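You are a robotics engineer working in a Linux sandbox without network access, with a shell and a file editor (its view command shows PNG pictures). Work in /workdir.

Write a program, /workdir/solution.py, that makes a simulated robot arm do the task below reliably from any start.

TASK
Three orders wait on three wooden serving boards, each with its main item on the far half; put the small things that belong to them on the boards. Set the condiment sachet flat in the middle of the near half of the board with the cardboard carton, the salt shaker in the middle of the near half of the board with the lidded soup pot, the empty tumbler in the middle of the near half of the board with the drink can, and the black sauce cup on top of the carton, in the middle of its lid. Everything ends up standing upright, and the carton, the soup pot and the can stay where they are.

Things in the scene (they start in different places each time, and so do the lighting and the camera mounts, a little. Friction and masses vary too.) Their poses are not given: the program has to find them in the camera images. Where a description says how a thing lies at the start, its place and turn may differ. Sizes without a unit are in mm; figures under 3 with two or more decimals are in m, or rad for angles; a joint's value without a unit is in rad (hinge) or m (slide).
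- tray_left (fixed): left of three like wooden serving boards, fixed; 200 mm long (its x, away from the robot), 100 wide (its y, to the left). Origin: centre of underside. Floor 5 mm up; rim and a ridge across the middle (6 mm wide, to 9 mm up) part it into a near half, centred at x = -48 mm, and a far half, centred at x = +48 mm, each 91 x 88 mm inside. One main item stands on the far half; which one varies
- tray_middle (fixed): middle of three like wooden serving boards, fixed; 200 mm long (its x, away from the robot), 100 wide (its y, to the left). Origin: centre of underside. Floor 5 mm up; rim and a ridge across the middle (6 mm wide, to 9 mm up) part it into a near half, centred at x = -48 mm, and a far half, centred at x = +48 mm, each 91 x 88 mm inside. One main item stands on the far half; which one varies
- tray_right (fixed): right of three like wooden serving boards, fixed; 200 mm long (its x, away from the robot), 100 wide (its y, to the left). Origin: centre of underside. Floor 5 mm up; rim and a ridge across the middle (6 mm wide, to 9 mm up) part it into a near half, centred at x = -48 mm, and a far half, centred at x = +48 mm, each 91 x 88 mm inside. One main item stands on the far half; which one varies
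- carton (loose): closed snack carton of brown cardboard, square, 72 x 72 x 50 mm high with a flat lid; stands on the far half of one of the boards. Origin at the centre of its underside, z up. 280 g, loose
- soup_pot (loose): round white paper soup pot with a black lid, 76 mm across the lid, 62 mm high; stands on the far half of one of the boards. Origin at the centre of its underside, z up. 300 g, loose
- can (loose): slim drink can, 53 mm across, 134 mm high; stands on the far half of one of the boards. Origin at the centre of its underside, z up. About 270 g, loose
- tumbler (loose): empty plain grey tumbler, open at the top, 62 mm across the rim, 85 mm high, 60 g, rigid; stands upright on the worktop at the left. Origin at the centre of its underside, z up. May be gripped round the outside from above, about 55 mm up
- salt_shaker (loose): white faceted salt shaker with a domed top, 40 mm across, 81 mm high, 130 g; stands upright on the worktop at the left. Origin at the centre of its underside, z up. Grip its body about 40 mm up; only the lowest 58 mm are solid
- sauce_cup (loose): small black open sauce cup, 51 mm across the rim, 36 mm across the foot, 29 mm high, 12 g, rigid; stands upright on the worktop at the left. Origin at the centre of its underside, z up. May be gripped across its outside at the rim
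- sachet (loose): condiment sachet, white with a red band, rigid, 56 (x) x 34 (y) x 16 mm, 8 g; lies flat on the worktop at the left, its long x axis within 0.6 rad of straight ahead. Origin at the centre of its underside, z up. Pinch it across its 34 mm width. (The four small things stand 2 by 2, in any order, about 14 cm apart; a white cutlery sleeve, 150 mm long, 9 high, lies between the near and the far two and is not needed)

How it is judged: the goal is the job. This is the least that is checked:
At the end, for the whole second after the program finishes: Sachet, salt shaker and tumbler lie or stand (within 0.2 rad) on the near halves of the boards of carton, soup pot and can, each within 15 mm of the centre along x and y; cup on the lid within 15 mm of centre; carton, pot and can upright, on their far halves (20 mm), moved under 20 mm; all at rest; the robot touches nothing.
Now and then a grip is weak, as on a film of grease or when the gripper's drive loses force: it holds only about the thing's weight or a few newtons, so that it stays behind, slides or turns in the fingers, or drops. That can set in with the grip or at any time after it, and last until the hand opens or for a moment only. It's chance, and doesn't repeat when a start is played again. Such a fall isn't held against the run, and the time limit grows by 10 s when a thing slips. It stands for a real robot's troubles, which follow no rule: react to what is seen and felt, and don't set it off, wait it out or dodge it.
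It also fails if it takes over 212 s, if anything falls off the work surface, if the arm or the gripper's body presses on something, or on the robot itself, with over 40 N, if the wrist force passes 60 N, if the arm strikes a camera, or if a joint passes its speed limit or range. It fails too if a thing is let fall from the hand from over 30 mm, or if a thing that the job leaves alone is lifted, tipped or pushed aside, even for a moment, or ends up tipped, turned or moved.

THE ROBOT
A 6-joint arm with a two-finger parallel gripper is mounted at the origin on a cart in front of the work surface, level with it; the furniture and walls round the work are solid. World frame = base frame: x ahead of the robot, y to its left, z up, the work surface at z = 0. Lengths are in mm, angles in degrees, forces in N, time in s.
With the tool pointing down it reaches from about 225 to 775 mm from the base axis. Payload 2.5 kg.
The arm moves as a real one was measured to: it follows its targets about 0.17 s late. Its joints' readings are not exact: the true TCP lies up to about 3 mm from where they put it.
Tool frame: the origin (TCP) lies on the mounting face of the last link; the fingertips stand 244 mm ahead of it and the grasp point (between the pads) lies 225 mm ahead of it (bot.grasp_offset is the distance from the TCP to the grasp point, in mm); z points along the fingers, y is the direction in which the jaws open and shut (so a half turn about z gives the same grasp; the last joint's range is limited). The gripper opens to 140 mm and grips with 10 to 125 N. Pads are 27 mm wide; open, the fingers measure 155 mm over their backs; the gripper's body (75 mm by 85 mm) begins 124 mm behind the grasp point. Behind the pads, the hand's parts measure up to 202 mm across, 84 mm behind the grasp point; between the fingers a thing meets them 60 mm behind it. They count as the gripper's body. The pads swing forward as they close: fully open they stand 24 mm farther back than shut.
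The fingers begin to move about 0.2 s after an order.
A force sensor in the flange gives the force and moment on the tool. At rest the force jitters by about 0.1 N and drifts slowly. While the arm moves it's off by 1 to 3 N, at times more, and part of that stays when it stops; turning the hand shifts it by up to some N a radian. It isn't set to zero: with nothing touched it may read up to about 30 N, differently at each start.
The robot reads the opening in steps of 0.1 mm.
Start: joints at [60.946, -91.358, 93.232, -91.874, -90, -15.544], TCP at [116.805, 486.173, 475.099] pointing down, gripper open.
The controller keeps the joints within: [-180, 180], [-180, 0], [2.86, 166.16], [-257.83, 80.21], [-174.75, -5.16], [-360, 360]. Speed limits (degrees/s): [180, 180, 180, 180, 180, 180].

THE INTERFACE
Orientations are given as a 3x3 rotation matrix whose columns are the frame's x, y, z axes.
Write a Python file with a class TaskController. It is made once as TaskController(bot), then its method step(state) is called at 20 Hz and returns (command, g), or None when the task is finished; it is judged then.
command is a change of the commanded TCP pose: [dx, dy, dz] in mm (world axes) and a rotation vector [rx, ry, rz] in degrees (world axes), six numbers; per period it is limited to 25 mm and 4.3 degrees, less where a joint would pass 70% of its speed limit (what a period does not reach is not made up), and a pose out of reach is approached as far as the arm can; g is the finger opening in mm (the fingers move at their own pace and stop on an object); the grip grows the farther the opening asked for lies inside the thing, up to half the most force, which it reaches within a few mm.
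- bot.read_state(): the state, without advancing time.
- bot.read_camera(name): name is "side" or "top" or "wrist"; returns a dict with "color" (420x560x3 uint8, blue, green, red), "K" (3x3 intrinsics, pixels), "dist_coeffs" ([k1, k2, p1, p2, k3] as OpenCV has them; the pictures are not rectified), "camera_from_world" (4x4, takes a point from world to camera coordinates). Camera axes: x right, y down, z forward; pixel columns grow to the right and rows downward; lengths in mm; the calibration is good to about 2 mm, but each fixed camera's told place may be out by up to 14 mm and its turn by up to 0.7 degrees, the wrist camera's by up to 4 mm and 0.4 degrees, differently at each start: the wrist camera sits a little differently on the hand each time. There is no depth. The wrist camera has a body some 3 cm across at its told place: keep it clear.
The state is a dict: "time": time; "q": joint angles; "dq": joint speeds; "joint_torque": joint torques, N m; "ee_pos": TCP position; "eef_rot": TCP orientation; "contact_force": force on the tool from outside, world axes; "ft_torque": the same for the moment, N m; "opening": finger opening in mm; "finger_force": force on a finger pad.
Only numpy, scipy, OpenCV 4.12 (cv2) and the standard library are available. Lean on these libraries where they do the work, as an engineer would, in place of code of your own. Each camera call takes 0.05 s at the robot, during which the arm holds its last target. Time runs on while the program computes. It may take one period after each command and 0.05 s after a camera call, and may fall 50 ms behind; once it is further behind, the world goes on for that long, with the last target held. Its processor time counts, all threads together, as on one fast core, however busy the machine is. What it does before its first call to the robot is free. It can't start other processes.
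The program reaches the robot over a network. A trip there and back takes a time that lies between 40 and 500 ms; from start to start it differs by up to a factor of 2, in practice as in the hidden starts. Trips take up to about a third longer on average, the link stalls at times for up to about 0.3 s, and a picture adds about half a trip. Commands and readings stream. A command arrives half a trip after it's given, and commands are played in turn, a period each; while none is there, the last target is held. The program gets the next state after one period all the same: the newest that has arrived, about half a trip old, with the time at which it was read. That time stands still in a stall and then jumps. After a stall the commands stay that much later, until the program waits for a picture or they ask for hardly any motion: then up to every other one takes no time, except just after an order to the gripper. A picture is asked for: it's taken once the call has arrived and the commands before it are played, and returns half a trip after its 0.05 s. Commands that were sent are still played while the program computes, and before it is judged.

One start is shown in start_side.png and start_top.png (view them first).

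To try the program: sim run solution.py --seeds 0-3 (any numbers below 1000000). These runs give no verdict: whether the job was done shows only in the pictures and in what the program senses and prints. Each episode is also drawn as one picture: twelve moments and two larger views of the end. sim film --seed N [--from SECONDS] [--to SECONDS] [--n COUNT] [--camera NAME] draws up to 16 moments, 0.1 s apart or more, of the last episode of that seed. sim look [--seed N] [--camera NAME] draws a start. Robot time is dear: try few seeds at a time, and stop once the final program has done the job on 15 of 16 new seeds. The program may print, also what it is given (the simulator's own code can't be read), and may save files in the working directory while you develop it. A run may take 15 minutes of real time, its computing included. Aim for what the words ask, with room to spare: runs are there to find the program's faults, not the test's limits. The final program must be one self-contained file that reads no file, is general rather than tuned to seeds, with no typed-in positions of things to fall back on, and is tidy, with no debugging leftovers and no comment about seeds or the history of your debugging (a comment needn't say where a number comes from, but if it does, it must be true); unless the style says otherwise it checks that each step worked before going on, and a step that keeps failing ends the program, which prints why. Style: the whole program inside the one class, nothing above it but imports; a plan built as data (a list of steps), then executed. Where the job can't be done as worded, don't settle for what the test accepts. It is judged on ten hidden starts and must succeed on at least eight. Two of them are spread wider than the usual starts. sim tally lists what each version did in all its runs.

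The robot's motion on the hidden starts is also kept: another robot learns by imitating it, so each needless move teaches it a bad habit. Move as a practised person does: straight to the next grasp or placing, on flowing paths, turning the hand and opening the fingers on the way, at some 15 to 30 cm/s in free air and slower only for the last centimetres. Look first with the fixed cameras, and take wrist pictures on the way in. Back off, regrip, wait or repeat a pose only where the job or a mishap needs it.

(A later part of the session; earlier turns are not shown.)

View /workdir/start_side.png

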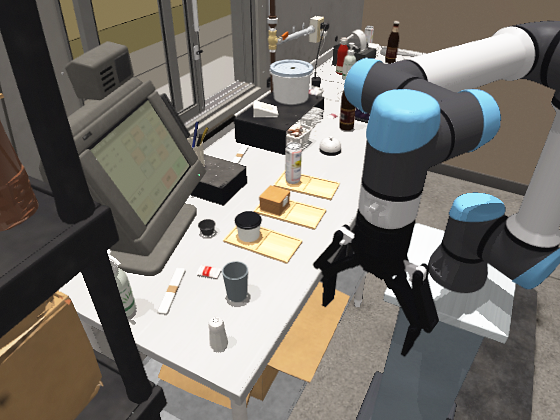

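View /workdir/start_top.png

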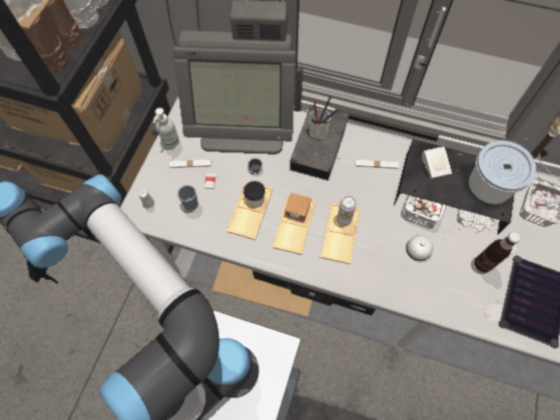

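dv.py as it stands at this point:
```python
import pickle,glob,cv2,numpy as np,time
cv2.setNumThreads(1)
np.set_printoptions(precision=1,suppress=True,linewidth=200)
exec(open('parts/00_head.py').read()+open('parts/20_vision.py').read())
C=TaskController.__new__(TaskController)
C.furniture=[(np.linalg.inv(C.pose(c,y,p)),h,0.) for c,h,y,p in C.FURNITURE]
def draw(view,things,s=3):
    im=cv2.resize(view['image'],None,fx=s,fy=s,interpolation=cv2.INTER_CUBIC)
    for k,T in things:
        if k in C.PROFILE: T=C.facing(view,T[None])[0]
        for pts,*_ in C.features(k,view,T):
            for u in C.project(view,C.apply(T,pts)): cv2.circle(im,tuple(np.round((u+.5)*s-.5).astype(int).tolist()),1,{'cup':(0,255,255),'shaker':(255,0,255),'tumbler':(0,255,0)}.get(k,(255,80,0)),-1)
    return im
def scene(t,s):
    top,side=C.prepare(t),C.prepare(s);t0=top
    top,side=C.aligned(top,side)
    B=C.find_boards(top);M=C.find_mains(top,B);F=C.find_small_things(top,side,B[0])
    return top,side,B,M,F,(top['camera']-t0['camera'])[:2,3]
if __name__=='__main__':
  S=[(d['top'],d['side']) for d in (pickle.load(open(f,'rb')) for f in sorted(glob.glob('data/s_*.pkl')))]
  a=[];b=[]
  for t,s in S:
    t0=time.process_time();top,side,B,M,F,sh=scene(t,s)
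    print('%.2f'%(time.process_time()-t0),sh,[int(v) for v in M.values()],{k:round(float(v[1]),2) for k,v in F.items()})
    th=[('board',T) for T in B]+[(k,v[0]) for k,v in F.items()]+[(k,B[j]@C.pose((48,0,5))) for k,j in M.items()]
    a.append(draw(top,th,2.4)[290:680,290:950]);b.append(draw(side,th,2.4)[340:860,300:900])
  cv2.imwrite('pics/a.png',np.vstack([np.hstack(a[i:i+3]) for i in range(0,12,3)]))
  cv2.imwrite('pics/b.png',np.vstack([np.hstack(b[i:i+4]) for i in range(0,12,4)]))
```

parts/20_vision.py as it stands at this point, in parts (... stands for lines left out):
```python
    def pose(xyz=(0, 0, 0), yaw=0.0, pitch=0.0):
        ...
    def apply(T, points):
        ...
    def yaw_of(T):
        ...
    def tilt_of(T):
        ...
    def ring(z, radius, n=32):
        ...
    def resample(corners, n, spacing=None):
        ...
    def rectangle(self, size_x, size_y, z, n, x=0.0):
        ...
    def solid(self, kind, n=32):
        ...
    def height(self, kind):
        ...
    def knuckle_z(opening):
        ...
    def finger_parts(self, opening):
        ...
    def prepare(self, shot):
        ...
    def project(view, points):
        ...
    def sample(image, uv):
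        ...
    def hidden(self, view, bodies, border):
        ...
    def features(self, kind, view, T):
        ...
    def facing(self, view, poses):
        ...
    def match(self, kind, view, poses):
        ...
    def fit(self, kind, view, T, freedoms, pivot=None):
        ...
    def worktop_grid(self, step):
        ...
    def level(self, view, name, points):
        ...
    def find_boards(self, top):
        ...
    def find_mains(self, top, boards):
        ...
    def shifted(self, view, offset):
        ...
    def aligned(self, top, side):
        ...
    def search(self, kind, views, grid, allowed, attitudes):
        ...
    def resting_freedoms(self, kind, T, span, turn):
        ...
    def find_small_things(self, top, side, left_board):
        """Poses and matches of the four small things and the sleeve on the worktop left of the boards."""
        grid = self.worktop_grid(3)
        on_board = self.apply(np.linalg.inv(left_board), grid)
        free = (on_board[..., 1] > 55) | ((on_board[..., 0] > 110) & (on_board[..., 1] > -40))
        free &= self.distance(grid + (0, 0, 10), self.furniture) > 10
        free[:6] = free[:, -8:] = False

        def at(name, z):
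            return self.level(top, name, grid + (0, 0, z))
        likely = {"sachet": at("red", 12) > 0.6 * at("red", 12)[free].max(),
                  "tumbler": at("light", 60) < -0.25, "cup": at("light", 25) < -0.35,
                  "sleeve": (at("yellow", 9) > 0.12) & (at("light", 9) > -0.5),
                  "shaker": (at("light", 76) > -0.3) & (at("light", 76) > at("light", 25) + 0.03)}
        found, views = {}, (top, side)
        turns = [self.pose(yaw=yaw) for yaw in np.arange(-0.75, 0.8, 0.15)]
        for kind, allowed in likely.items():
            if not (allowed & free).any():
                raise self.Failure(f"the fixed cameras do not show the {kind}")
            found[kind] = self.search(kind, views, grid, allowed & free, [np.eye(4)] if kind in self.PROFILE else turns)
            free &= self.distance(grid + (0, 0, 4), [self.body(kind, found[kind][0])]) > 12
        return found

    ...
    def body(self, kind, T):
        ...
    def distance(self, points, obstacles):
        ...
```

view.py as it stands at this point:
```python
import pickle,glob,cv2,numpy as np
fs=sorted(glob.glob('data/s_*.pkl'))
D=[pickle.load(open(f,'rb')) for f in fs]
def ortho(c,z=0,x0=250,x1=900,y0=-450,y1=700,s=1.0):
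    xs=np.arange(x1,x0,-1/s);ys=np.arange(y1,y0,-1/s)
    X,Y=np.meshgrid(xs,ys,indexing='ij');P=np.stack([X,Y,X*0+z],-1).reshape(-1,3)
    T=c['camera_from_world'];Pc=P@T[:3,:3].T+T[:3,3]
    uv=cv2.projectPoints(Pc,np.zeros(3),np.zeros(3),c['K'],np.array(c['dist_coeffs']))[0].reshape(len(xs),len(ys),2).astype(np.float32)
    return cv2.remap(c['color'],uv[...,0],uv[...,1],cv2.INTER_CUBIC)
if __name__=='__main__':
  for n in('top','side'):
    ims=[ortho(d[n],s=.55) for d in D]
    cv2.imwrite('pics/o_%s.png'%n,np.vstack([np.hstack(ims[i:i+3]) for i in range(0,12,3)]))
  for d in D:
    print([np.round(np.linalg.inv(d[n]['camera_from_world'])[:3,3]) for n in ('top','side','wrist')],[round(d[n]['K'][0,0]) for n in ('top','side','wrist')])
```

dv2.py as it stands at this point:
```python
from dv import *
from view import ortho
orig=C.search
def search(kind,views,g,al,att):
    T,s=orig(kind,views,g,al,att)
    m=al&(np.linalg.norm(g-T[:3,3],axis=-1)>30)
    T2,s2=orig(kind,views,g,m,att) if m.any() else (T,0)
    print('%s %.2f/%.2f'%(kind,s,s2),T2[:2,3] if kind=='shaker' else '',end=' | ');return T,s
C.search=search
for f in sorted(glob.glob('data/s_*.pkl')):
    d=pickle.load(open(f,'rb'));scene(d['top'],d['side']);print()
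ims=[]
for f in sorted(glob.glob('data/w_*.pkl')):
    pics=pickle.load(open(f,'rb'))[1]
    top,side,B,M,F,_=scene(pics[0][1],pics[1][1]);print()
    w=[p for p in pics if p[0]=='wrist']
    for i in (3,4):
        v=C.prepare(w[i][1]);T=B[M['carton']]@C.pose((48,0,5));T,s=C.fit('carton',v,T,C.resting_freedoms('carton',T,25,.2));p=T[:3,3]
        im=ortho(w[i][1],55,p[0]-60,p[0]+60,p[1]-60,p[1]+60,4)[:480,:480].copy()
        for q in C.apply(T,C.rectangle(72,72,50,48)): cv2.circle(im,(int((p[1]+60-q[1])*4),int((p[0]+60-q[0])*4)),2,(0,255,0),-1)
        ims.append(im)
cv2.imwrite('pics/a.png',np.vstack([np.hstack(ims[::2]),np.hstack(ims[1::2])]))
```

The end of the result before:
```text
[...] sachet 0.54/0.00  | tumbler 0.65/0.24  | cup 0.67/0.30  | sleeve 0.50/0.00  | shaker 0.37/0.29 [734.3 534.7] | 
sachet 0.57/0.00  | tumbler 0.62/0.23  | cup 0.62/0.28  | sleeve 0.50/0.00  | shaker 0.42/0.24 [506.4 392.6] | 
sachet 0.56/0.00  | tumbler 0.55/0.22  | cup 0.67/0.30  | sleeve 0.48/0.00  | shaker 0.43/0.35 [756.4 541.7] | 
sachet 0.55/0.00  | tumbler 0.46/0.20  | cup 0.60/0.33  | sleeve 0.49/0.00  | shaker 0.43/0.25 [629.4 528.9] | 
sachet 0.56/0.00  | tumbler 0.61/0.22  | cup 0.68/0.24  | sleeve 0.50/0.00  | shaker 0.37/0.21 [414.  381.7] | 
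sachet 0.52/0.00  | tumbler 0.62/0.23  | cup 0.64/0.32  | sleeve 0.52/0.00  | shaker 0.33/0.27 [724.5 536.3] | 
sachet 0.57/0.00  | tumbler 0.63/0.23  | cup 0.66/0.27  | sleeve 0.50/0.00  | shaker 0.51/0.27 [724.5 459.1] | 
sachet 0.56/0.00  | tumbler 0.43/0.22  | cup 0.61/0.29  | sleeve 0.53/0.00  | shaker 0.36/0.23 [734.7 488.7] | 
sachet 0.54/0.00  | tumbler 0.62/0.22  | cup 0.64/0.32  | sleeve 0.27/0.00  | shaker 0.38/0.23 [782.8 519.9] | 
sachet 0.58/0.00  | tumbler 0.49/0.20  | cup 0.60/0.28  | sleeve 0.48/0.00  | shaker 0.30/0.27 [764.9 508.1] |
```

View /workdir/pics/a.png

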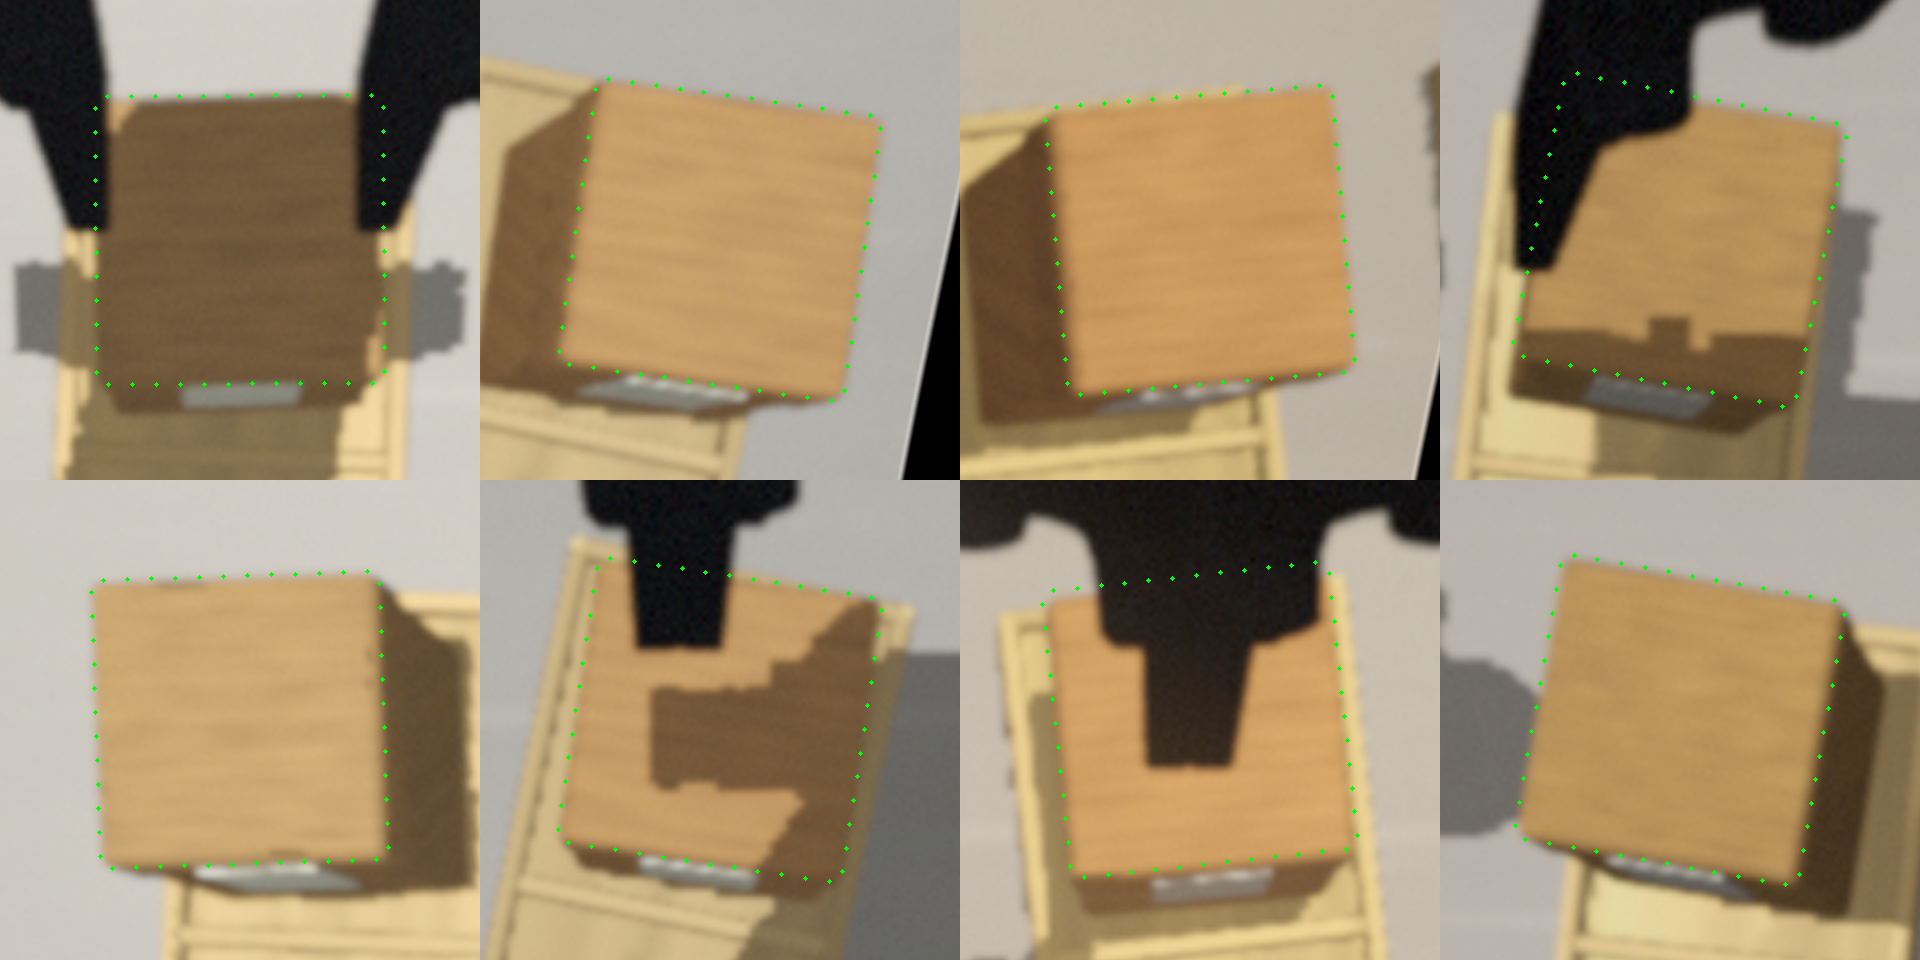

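```bash
cd /workdir; python3 - <<'E'
s=open('parts/20_vision.py').read()
s=s.replace("        free[:6] = free[:, -8:] = False\n","        free &= np.linalg.norm(grid, axis=-1) < self.REACH + 25\n        free[:6] = free[:, -8:] = False\n")
open('parts/20_vision.py','w').write(s)
E
cat >> parts/00_head.py <<'E'

    # Grips: height of the grasp point on the thing, width between the pads, room left on each side.
    GRIP = {"sachet": (23, 34, 9), "shaker": (40, 40, 12), "tumbler": (55, 62, 11), "cup": (30, 51, 11)}
    RELEASE_GAP = 1.5           # height above its seat at which a thing is let go
    PLACE_TOLERANCE = 10.0      # a thing farther than this from its place is put right
    CLEARANCE = 20.0            # kept from everything in free air
    MIN_MATCH = 0.22            # below this an outline does not count as seen

    REACH = 775.0
    PERIOD = 0.05
    SPEED, ACCELERATION, TURN_RATE, JOINT_RATE = 270.0, 750.0, 1.3, 1.9
    BUMP_FORCE = 14.0
    MAX_ATTEMPTS = 4
E
cat > parts/10_exec.py <<'E'

    # ------------------------------------------------------------------ plan and execution

    def __init__(self, bot):
        cv2.setNumThreads(1)
        self.bot = bot
        self.furniture = [(np.linalg.inv(self.pose(centre, yaw, pitch)), half, 0.0)
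                          for centre, half, yaw, pitch in self.FURNITURE]
        self.scene = {}         # name -> pose; a board is named "board of <main item>"
        self.seen_from = {}     # name -> distance of the closest wrist picture that measured it
        self.held = None        # (name, pose in the tool frame) of the thing in the hand
        self.state = self.hand = self.opening = self.mount = None
        self.program = self.run()

    def step(self, state):
        self.state = state
        return next(self.program, None)

    def run(self):
        self.hand, self.opening = self.measured_hand(), self.state["opening"]
        try:
            self.survey()
            yield from self.execute(self.make_plan())
            print("Done: all four things are in place.")
        except self.Failure as failure:
            print(f"Stopped: {failure}")

    def steps_for(self, thing):
        return [(action, thing) for action in ("approach", "grasp", "carry", "set_down")]

    def make_plan(self):
        """The list of (action, thing) steps: hemmed-in things wait, otherwise the farthest board comes first."""
        plan, left, gone = [], list(self.JOB), []
        while left:
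            thing = min(left, key=lambda t: 40 * self.choose_grasp(t, ignore=gone)[2] + self.seat(t)[1, 3])
            plan += self.steps_for(thing)
            left.remove(thing)
            gone.append(thing)
        return plan + [("withdraw", None)]

    def execute(self, plan):
        while plan:
            action, thing = plan.pop(0)
            yield from getattr(self, action)(thing)

    # ------------------------------------------------------------------ steps

    def survey(self):
        """Finds everything, to a centimetre or two, with the fixed cameras."""
        top, side = self.aligned(*(self.prepare(self.bot.read_camera(name)) for name in ("top", "side")))
        self.mount = np.linalg.inv(self.bot.read_camera("wrist")["camera_from_world"] @ self.hand)
        boards = self.find_boards(top)
        for main, index in self.find_mains(top, boards).items():
            self.scene[f"board of {main}"] = boards[index]
            self.scene[main] = boards[index] @ self.pose((self.BOARD_HALF, 0, self.BOARD_FLOOR))
        for name, (T, _) in self.find_small_things(top, side, boards[0]).items():
            self.scene[name] = T

    def approach(self, thing):
        """Brings the opened hand over the thing and measures it from there."""
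        grasp, opening, _ = self.choose_grasp(thing)
        rise = max(self.height(thing) + 60, 90) - self.GRIP[thing][0] + 19
        yield from self.travel(self.hover(grasp, rise, opening), opening)
        self.measure(self.look(), thing)

    def grasp(self, thing):
        grasp, opening, _ = self.choose_grasp(thing, near=self.hand)
        self.opening = opening
        yield from self.descend(grasp)
        self.opening = self.GRIP[thing][1] - self.SQUEEZE
        yield from self.hold(9)
        view = self.look()
        grip = np.linalg.inv(self.hand) @ self.scene.pop(thing)
        self.held = thing, grip

    def carry(self, thing):
        """Takes the thing to just above its place and measures the place from there."""
        release = self.choose_release(thing)
        yield from self.travel(self.hover(release, 40, self.opening), self.opening)
        self.measure(self.look(), self.support(thing))

    def set_down(self, thing):
        yield from self.descend(self.choose_release(thing, near=self.hand))
        self.scene[thing] = self.pose((0, 0, -self.RELEASE_GAP)) @ self.hand @ self.held[1]
        self.held = None
        self.opening = self.GRIP[thing][1] + 2 * self.GRIP[thing][2]
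        yield from self.hold(8)
        self.look()

    def withdraw(self, _):
        yield from self.travel(self.pose((0, 0, 130)) @ self.hand, self.opening)
        self.look()

    SQUEEZE = 2.0

    # ------------------------------------------------------------------ what is where

    def support(self, thing):
        main, surface = self.JOB[thing]
        return main if surface == "lid" else f"board of {main}"

    def seat(self, thing):
        """The pose in which the thing should end up."""
        on_lid = self.JOB[thing][1] == "lid"
        offset = (0, 0, self.height("carton")) if on_lid else (-self.BOARD_HALF, 0, self.BOARD_FLOOR)
        return self.scene[self.support(thing)] @ self.pose(offset)

    def measured_hand(self):
        T = self.pose(self.state["ee_pos"])
        T[:3, :3] = self.state["eef_rot"]
        return T

    def look(self):
        """A wrist picture, with the fingers masked out and the hand's pose when it was taken."""
        view = self.prepare(self.bot.read_camera("wrist"))
        self.state = self.bot.read_state()
        view["hand"] = view["camera"] @ np.linalg.inv(self.mount)
        return self.hidden(view, [self.apply(view["hand"], part) for part in self.finger_parts(self.state["opening"])], 4)

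    def measure(self, view, target):
        """Updates the target's pose from a wrist picture, and that of anything seen closer than before."""
        if self.held:
            view = self.hidden(view, [self.apply(view["hand"] @ self.held[1], self.solid(self.held[0]))], 4)
        old = self.scene[target]
        if not self.refit(view, target, 12 if target in self.seen_from else 30):
            raise self.Failure(f"the wrist camera does not show the {target} where it was expected")
        if len(self.seen_from) == 1 and not self.held:
            # The fixed cameras' error is much the same for everything they found.
            for name in self.scene.keys() - self.seen_from.keys():
                self.scene[name] = self.pose(self.scene[target][:3, 3] - old[:3, 3]) @ self.scene[name]
        for name, T in list(self.scene.items()):
            in_view = self.sample(view["open"], self.project(view, self.apply(T, self.solid(name.split()[0])))[None])
            closer = np.linalg.norm(T[:3, 3] - view["camera"][:3, 3]) < 0.9 * self.seen_from.get(name, np.inf)
            if closer and in_view.mean() > 0.7:
                self.refit(view, name, 10 if name in self.seen_from else 18)

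    def refit(self, view, name, span):
        kind, T = name.split()[0], self.scene[name]
        T, score = self.fit(kind, view, T, self.resting_freedoms(kind, T, span, 0.05 if kind == "board" else 0.2))
        if score < self.MIN_MATCH:
            return False
        self.scene[name] = T
        self.seen_from[name] = np.linalg.norm(T[:3, 3] - view["camera"][:3, 3])
        return True
E
cat > parts/30_motion.py <<'E'

    def obstacles(self, ignore=()):
        return self.furniture + [self.body(name.split()[0], T) for name, T in self.scene.items() if name not in ignore]

    def hand_points(self, opening):
        """Points on the surface of fingers, gripper body and wrist camera, in the tool frame."""
        faces = [face for part in self.finger_parts(opening) for face in np.split(part, 2)]
        tips = [part[:2] * (x, 1, 1) for part in self.finger_parts(opening)[::4] for x in (-1, 0, 1)]
        return np.vstack([self.resample(face, 8) for face in faces] + tips
                         + [self.rectangle(75, 85, z, 12) for z in (0, 50, 101)]
                         + [self.ring(z, 18, 6) + self.mount[:3, 3] for z in (-15, 15)])

    def clearance(self, hands, opening, obstacles, load=None):
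        """For each hand pose, the least distance of hand, wrist and load (tool frame points) to an obstacle."""
        points = self.hand_points(opening)
        if load is not None:
            points = np.vstack([points, load])
        wrist = self.distance(self.arm(hands)[1], obstacles).min(axis=1) - 60
        return np.minimum(self.distance(self.apply(hands, points), obstacles).min(axis=1), wrist)

    def load_points(self):
        if self.held is None:
            return None
        thing, grip = self.held
        if thing in self.PROFILE:
            return self.apply(grip, self.solid(thing, 12))
        return self.apply(grip, np.vstack([self.rectangle(*self.BOX[thing][:2], z, 16) for z in (0, self.height(thing))]))

    def arm(self, hands):
        """For tool poses: joint angles, centres of the three wrist housings, and whether the arm gets there."""
        upper, fore = 425.0, 392.2
        x, y, z, p = (hands[:, :3, i] for i in range(4))
        wrist3 = p - 99.6 * z
        q1 = np.arctan2(wrist3[:, 1], wrist3[:, 0]) - np.arcsin(np.clip(133.3 / np.hypot(*wrist3[:, :2].T), -1, 1))
        out = np.stack([np.cos(q1), np.sin(q1), 0 * q1], axis=1)
        left = np.cross((0, 0, 1), out)
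        link = np.cross(z, left)
        link /= np.linalg.norm(link, axis=1, keepdims=True)
        wrist2 = wrist3 - 99.7 * link
        a, b = np.vecdot(wrist2, out), wrist2[:, 2] - 162.5
        bend = (a ** 2 + b ** 2 - upper ** 2 - fore ** 2) / (2 * upper * fore)
        q3 = np.arccos(np.clip(bend, -1, 1))
        q2 = -np.arctan2(b, a) - np.arctan2(fore * np.sin(q3), upper + fore * np.cos(q3))
        q4 = -np.pi / 2 - np.arctan2(link[:, 2], np.vecdot(link, out)) - q2 - q3
        q5 = -np.arccos(np.vecdot(z, left))
        q6 = np.arctan2(-np.vecdot(y, link), np.vecdot(x, link))
        reachable = (bend < 0.96) & (q3 < 2.7) & (np.abs(q5 + np.pi / 2) < 1.2) & (q4 > -4.3)
        housings = np.stack([wrist3, wrist2, wrist2 - 133.3 * left], axis=1)
        return np.stack([q1, q2, q3, q4, q5, q6], axis=1), housings, reachable

    # ------------------------------------------------------------------ choosing hand poses

    def hand_at(self, point, yaw, lean):
        """The hand with its grasp point here, its camera side towards `yaw`, leaning about the jaws' axis."""
        return self.pose(point, yaw, lean) @ np.diag([1.0, -1, -1, 1]) @ self.pose((0, 0, -self.bot.grasp_offset))

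    @staticmethod
    def angle_between(hands, reference):
        return Rotation.from_matrix(hands[:, :3, :3] @ reference[:3, :3].T).magnitude()

    def shortfall(self, hands, opening, obstacles):
        """By how much each hand pose, and the way down to it, lacks room; large if out of reach."""
        column = np.concatenate([self.pose((0, 0, z)) @ hands for z in (0, 35, 80)])
        room = self.clearance(column, opening, obstacles).reshape(3, -1).min(axis=0)
        reachable = self.arm(column)[2].reshape(3, -1).all(axis=0)
        return np.maximum(15 - room, 0) + 3 * np.maximum(5 - room, 0) + 100 * ~reachable

    def choose_grasp(self, thing, near=None, ignore=()):
        """(hand pose, opening, lack of room) for the roomiest grasp that needs least turning."""
        T = self.scene[thing]
        height, width, room = self.GRIP[thing]
        point = T[:3, 3] + height * T[:3, 2]
        square = self.yaw_of(self.seat(thing)) + np.pi
        yaws = square + np.radians(np.arange(-90, 91, 10)) if thing in self.PROFILE else [self.yaw_of(T) + np.pi]
        preferred = self.hand_at(point, square, 0) if near is None else near
        obstacles, best = self.obstacles([thing, *ignore]), None
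        for lean, opening, price in ((0, width + 2 * room, 0), (0, width + 14, 3),
                                     (0.25, width + 2 * room, 4), (-0.25, width + 2 * room, 4)):
            if best and best[0] < price:
                break
            hands = np.array([self.hand_at(point + (0, 0, 10 * abs(lean)), yaw, lean) for yaw in yaws])
            lack = self.shortfall(hands, opening, obstacles)
            cost = lack + 4 * self.angle_between(hands, preferred) + price
            i = np.argmin(cost)
            if best is None or cost[i] < best[0]:
                best = cost[i], hands[i], opening, lack[i]
        return best[1:]

    def choose_release(self, thing, near=None):
        """The hand pose that has the held thing upright just above its seat."""
        seat = self.pose((0, 0, self.RELEASE_GAP)) @ self.seat(thing)
        spins = np.radians(np.arange(-180, 180, 10) if thing in self.PROFILE else [0, 180])
        hands = np.array([seat @ self.pose(yaw=spin) for spin in spins]) @ np.linalg.inv(self.held[1])
        preferred = self.hand_at(seat[:3, 3], self.yaw_of(seat) + np.pi, 0) if near is None else near
        _, width, room = self.GRIP[thing]
        lack = self.shortfall(hands, width + 2 * room, self.obstacles([self.support(thing), f"board of {self.JOB[thing][0]}"]))
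        return hands[np.argmin(lack + 4 * self.angle_between(hands, preferred))]

    def hover(self, hand, rise, opening):
        """The pose at least `rise` above `hand` that is well clear of everything."""
        hands = np.array([self.pose((0, 0, rise + extra)) @ hand for extra in range(0, 61, 15)])
        room = self.clearance(hands, opening, self.obstacles(), self.load_points())
        wanted = self.CLEARANCE if self.seen_from else self.CLEARANCE + 15
        return hands[np.argmax(np.minimum(room, wanted) - 100 * ~self.arm(hands)[2])]

    # ------------------------------------------------------------------ moving

    def path_through(self, controls, goal, turn_from=0.0, n=120):
        """Hand poses along a spline from the present pose, turning to the goal's attitude on the way."""
        controls = np.array(controls)
        knots = np.r_[0, 0, 0, np.linspace(0, 1, len(controls) - 2), 1, 1, 1]
        points = BSpline(knots, controls, 3)(np.linspace(0, 1, n))
        along = np.r_[0, np.cumsum(np.linalg.norm(np.diff(points, axis=0), axis=1))]
        share = np.clip((along - turn_from) / max(along[-1] - turn_from, 1e-6), 0, 1)
        turns = Slerp([0, 1], Rotation.from_matrix([self.hand[:3, :3], goal[:3, :3]]))
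        hands = np.tile(np.eye(4), (n, 1, 1))
        hands[:, :3, :3] = turns(np.clip(0.5 * share + 0.5 * share ** 2 * (3 - 2 * share), 0, 1)).as_matrix()
        hands[:, :3, 3] = points - self.bot.grasp_offset * hands[:, :3, 2]
        return hands, along

    def grasp_point(self, hand):
        return hand[:3, 3] + self.bot.grasp_offset * hand[:3, 2]

    def travel(self, goal, opening):
        """Moves to the goal on the shortest arch that keeps clear of everything."""
        a, b, up = self.grasp_point(self.hand), self.grasp_point(goal), np.array([0, 0, 1.0])
        obstacles, load = self.obstacles(), self.load_points()
        rises = np.arange(0, 121, 10)
        column = np.array([self.pose(rise * up) @ self.hand for rise in rises])
        room = self.clearance(column, self.opening, obstacles, load)
        lift = rises[np.argmax(room >= min(room.max(), 14))] if self.held is None else 10
        across = (b - a) * (1, 1, 0)
        span = np.linalg.norm(across)
        corner, sideways = across * min(0.3, 80 / (span + 1e-6)), np.cross(up, across) / (span + 1e-6)
        routes = []
        for extra, bulge in itertools.product(range(0, 181, 20), (0, -60, 60, -120, 120) if span > 150 else (0,)):
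            top_a = a + (max(lift + 25 if lift else 0, min(b[2] - a[2], 60)) + extra) * up
            top_b = b + max(top_a[2] - b[2], 0) * up if lift else b + extra * up
            top_a[2] = max(top_a[2], top_b[2] - 60) if lift else top_a[2]
            inner = [top_a + corner + (top_b - top_a)[2] * up * 0.3, top_b - corner]
            controls = [a, a + 0.5 * lift * up, a + lift * up, top_a, *(p + bulge * sideways for p in inner), top_b, b]
            length = np.linalg.norm(np.diff(controls, axis=0), axis=1).sum()
            routes.append((length, controls))
        best = None
        for _, controls in sorted(routes, key=lambda route: route[0]):
            hands, along = self.path_through(controls, goal, lift)
            probe = np.searchsorted(along, np.linspace(lift, along[-1], int(along[-1] / 20) + 3)[:-1])
            room = self.clearance(np.concatenate([hands[probe], goal[None]]), max(opening, self.opening), obstacles, load)
            wanted = np.minimum(self.CLEARANCE if self.seen_from else 2 * self.CLEARANCE,
                                np.minimum(room[0] + 0.2 * (along[probe] - lift), room[-1] + 0.2 * (along[-1] - along[probe])))
            margin = (room[:-1] - wanted).min() - 100 * (not self.arm(hands)[2].all())
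            if self.held and (self.apply(hands, self.held[1][None, :3, 3])[:, 0, 0] < min(a[0], b[0], self.WORKTOP[0][0] + 60) - 5).any():
                margin -= 10
            if best is None or margin > best[0]:
                best = margin, hands, room.min()
            if margin > -2:
                break
        if best[2] < 0 and best[0] < -2:
            raise self.Failure("there is no free way for the hand")
        yield from self.follow(best[1], opening_from=(lift + 15, opening))

    def descend(self, goal):
        """Comes down on the goal, lining up during the first part and slowing for the last."""
        a, b = self.grasp_point(self.hand), self.grasp_point(goal)
        above = [b + (0, 0, share * (a[2] - b[2])) for share in (0.85, 0.6, 0.3)]
        yield from self.follow(self.path_through([a, *above, b], goal)[0], gently=True)

    def follow(self, hands, opening_from=None, gently=False):
        """Streams a path at the best speed that the limits on speed, turning and acceleration allow."""
        moves = np.diff(self.apply(hands, np.array([[0, 0, self.bot.grasp_offset]]))[:, 0], axis=0)
        lengths = np.linalg.norm(moves, axis=1) + 1e-6
        turns = Rotation.from_matrix(hands[1:, :3, :3] @ hands[:-1, :3, :3].transpose(0, 2, 1)).magnitude()
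        joints = np.abs(np.diff(np.unwrap(self.arm(hands)[0], axis=0), axis=0)).max(axis=1)
        flange = np.linalg.norm(np.diff(hands[:, :3, 3], axis=0), axis=1)
        ds = np.max([lengths, flange, turns * self.SPEED / self.TURN_RATE, joints * self.SPEED / self.JOINT_RATE], axis=0)
        s = np.r_[0, np.cumsum(ds)]
        bending = np.linalg.norm(np.diff(moves / ds[:, None], axis=0), axis=1) / ((ds[1:] + ds[:-1]) / 2 + 0.05)
        cap = np.r_[0, np.minimum(self.SPEED, np.sqrt(1.5 * self.ACCELERATION / (bending + 1e-6))), 0]
        if gently:
            cap = np.minimum(cap, 25 + 4.5 * (s[-1] - s))
        speed = np.sqrt(np.min(cap[None] ** 2 + 2 * self.ACCELERATION * np.abs(s[:, None] - s), axis=1))
        t = np.r_[0, np.cumsum(2 * ds / (speed[1:] + speed[:-1]))]
        times = np.linspace(0, t[-1], int(np.ceil(t[-1] / self.PERIOD)) + 1)[1:]
        index = np.interp(times, t, np.arange(len(t)))
        attitudes = Slerp(np.arange(len(t)), Rotation.from_matrix(hands[:, :3, :3]))(index).as_matrix()
        places = np.stack([np.interp(times, t, c) for c in hands[:, :3, 3].T], axis=1)
        for attitude, place, done in zip(attitudes, places, np.interp(times, t, s)):
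            if opening_from and done >= min(opening_from[0], s[-1] - 1):
                self.opening = opening_from[1]
            turn = Rotation.from_matrix(attitude @ self.hand[:3, :3].T).as_rotvec(degrees=True)
            command = np.r_[place - self.hand[:3, 3], turn]
            self.hand = self.pose(place)
            self.hand[:3, :3] = attitude
            yield command, self.opening

    def hold(self, periods):
        for _ in range(periods):
            yield np.zeros(6), self.opening
E
cat > wrap.txt <<'E'


import pickle, time
Base = TaskController
class Spy:
    def __init__(s, bot, log): s.b=bot; s.log=log; s.grasp_offset=bot.grasp_offset
    def read_state(s): return s.b.read_state()
    def read_camera(s, n):
        c=s.b.read_camera(n); o=s.owner
        s.log['pics'].append(dict(name=n,shot=c,state=s.b.read_state(),stage=o.stage,scene={k:v.copy() for k,v in o.scene.items()},held=o.held,hand=o.hand.copy(),i=len(s.log['steps'])))
        return c
class TaskController(Base):
    def __init__(s, bot):
        s.log=dict(pics=[],steps=[],fits=[]); s.stage=None; spy=Spy(bot,s.log); spy.owner=s
        Base.__init__(s,spy)
        for n in ('approach','grasp','carry','set_down','withdraw','inspect','recover'):
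            if hasattr(s,n): s.wrap(n)
    def wrap(s,n):
        f=getattr(s,n)
        def g(*a):
            s.stage=(n,)+a[:1]; return f(*a)
        setattr(s,n,g)
    def fit(s,kind,view,T,*a,**k):
        r=Base.fit(s,kind,view,T,*a,**k); s.log['fits'].append((len(s.log['pics'])-1,kind,T.copy(),r[0].copy(),r[1])); return r
    def step(s,st):
        t=time.process_time()
        try: r=Base.step(s,st)
        except Exception:
            import traceback; print(traceback.format_exc()); r=None
        s.log['steps'].append((st,s.hand.copy(),s.opening,s.stage,time.process_time()-t))
        if r is None:
            s.log['scene']=s.scene; s.log['mount']=s.mount
            s.stage=('end',)
            for n in ('top','side'): s.bot.read_camera(n)
            f='/workdir/data/r_%d.pkl'%(time.time_ns()//1000%10**11); pickle.dump(s.log,open(f,'wb')); print(f)
        return r
E
cat > build.sh <<'E'
cat parts/*.py > solution.py; cat solution.py wrap.txt > dev.py
E
cat > fake.py <<'E'
# dry run of the planner on recorded fixed pictures (no robot time)
import pickle,glob,numpy as np,time,sys
np.set_printoptions(precision=1,suppress=True,linewidth=200)
from solution import TaskController as B
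import cv2
class Bot:
    grasp_offset=225.1
    def read_camera(s,n): return s.d[n]
    def read_state(s): return s.st
class T(B):
    def look(s): return None
    def measure(s,v,t): s.seen_from[t]=300
    def follow(s,h,**k):
        p=np.array([s.grasp_point(x) for x in h]);s.paths.append((p,s.held is not None))
        s.mins.append(int(s.clearance(h[::3],s.opening,s.obstacles(),None).min()))
        yield from B.follow(s,h,**k)
ims=[]
for f in sorted(glob.glob('data/s_*.pkl')):
    b=Bot();b.d=pickle.load(open(f,'rb'));b.st=b.d['state'];c=T(b);c.paths=[];c.mins=[];n=0;cpu=[];mx=np.zeros(2)
    while True:
        t=time.process_time();r=c.step(b.st);cpu.append(time.process_time()-t)
        if r is None:break
        if n==0: sc=dict(c.scene)
        n+=1;mx=np.maximum(mx,[np.linalg.norm(r[0][:3]),np.linalg.norm(r[0][3:])])
    print(n*.05,mx,[int(x*1000) for x in cpu if x>.02],c.mins)
    im=np.full((640,800,3),255,np.uint8);P=lambda p:np.c_[480-p[:,1]*.8,620-p[:,0]*.8+160].astype(np.int32)
    for k,X in sc.items(): cv2.polylines(im,[cv2.convexHull(P(c.apply(X,c.solid(k.split()[0]))))],True,(0,0,0));cv2.putText(im,k[:3],P(X[None,:3,3])[0].tolist(),0,.4,(0,0,0))
    for p,h in c.paths:
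        cv2.polylines(im,[P(p)],False,(0,0,255) if h else (255,0,0));cv2.polylines(im,[np.c_[480-p[:,1]*.8,220-p[:,2]*.8].astype(np.int32)],False,(0,0,255) if h else (255,0,0))
    ims.append(im[:560])
cv2.imwrite('pics/a.png',np.vstack([np.hstack(ims[i:i+3]) for i in range(0,12,3)]))
E
sh build.sh; OMP_NUM_THREADS=1 python3 fake.py
```

View /workdir/pics/a.png

```text
Done: all four things are in place.
28.5 [13.5  3. ] [975, 79, 27, 20, 68, 233, 22, 27] [46, 10, 30, 15, 10, 8, 41, 3, 3, 11, 11, 37, 10, 12, 16, 20, 11]
Done: all four things are in place.
28.200000000000003 [13.4  3.6] [594, 28, 27, 28, 57, 37, 33, 26, 23] [85, 11, 41, 20, 11, 11, 42, 37, 10, 11, 28, 15, 11, 9, 36, 3, 3]
Done: all four things are in place.
32.050000000000004 [13.5  3.5] [518, 53, 25, 61, 32, 70, 40, 21] [67, 11, 27, 20, 11, 8, 42, 3, 3, 11, 35, 15, 11, 10, 36, 37, 11]
Done: all four things are in place.
28.05 [13.4  3.4] [479, 22, 27, 31, 26, 59, 33, 248] [47, 11, 24, 20, 11, 10, 43, 15, 10, 8, 20, 3, 3, 0, 14, 37, 11]
Done: all four things are in place.
27.450000000000003 [13.5  3.7] [592, 35, 23, 22, 43, 65, 43, 33] [38, 11, 45, 20, 11, 11, 20, 15, 10, 8, 40, 3, 3, 11, 18, 37, 10]
Done: all four things are in place.
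31.25 [13.5  3.7] [622, 105, 40, 33, 49, 60, 29, 30] [38, 11, 20, 15, 11, 8, 42, 3, 3, 11, 35, 37, 10, 12, 44, 20, 11]
Done: all four things are in place.
25.8 [13.5  2.8] [386, 25, 26, 24, 25, 26, 23, 30] [80, 11, 22, 20, 12, 11, 55, 37, 10, 10, 51, 15, 11, 9, 16, 3, 3]
Done: all four things are in place.
28.0 [13.5  3.7] [413, 29, 26, 48, 20, 22, 20] [92, 10, 32, 37, 10, 11, 46, 20, 11, 10, 50, 15, 11, 8, 35, 3, 3]
Done: all four things are in place.
27.400000000000002 [13.5  3.6] [519, 27, 30, 21, 21, 21, 21] [87, 10, 41, 37, 11, 11, 32, 20, 11, 8, 42, 3, 3, 10, 49, 15, 11]
Done: all four things are in place.
27.5 [13.5  2.9] [482, 25, 32, 41, 20, 23, 33, 25, 254] [48, 9, 23, 3, 3, 10, 31, 15, 11, 12, 35, 20, 12, 2, 15, 37, 11]
Done: all four things are in place.
30.200000000000003 [13.5  3.7] [623, 53, 56, 84, 31, 34, 21, 35, 40, 21, 20] [93, 10, 33, 15, 10, 8, 20, 3, 3, 10, 36, 37, 10, 11, 33, 20, 11]
Done: all four things are in place.
30.05 [13.5  3.6] [3932, 29, 27, 38, 33, 24, 27, 28] [93, 11, 45, 20, 11, 10, 26, 15, 11, 9, 37, 3, 3, 10, 56, 37, 10]
```

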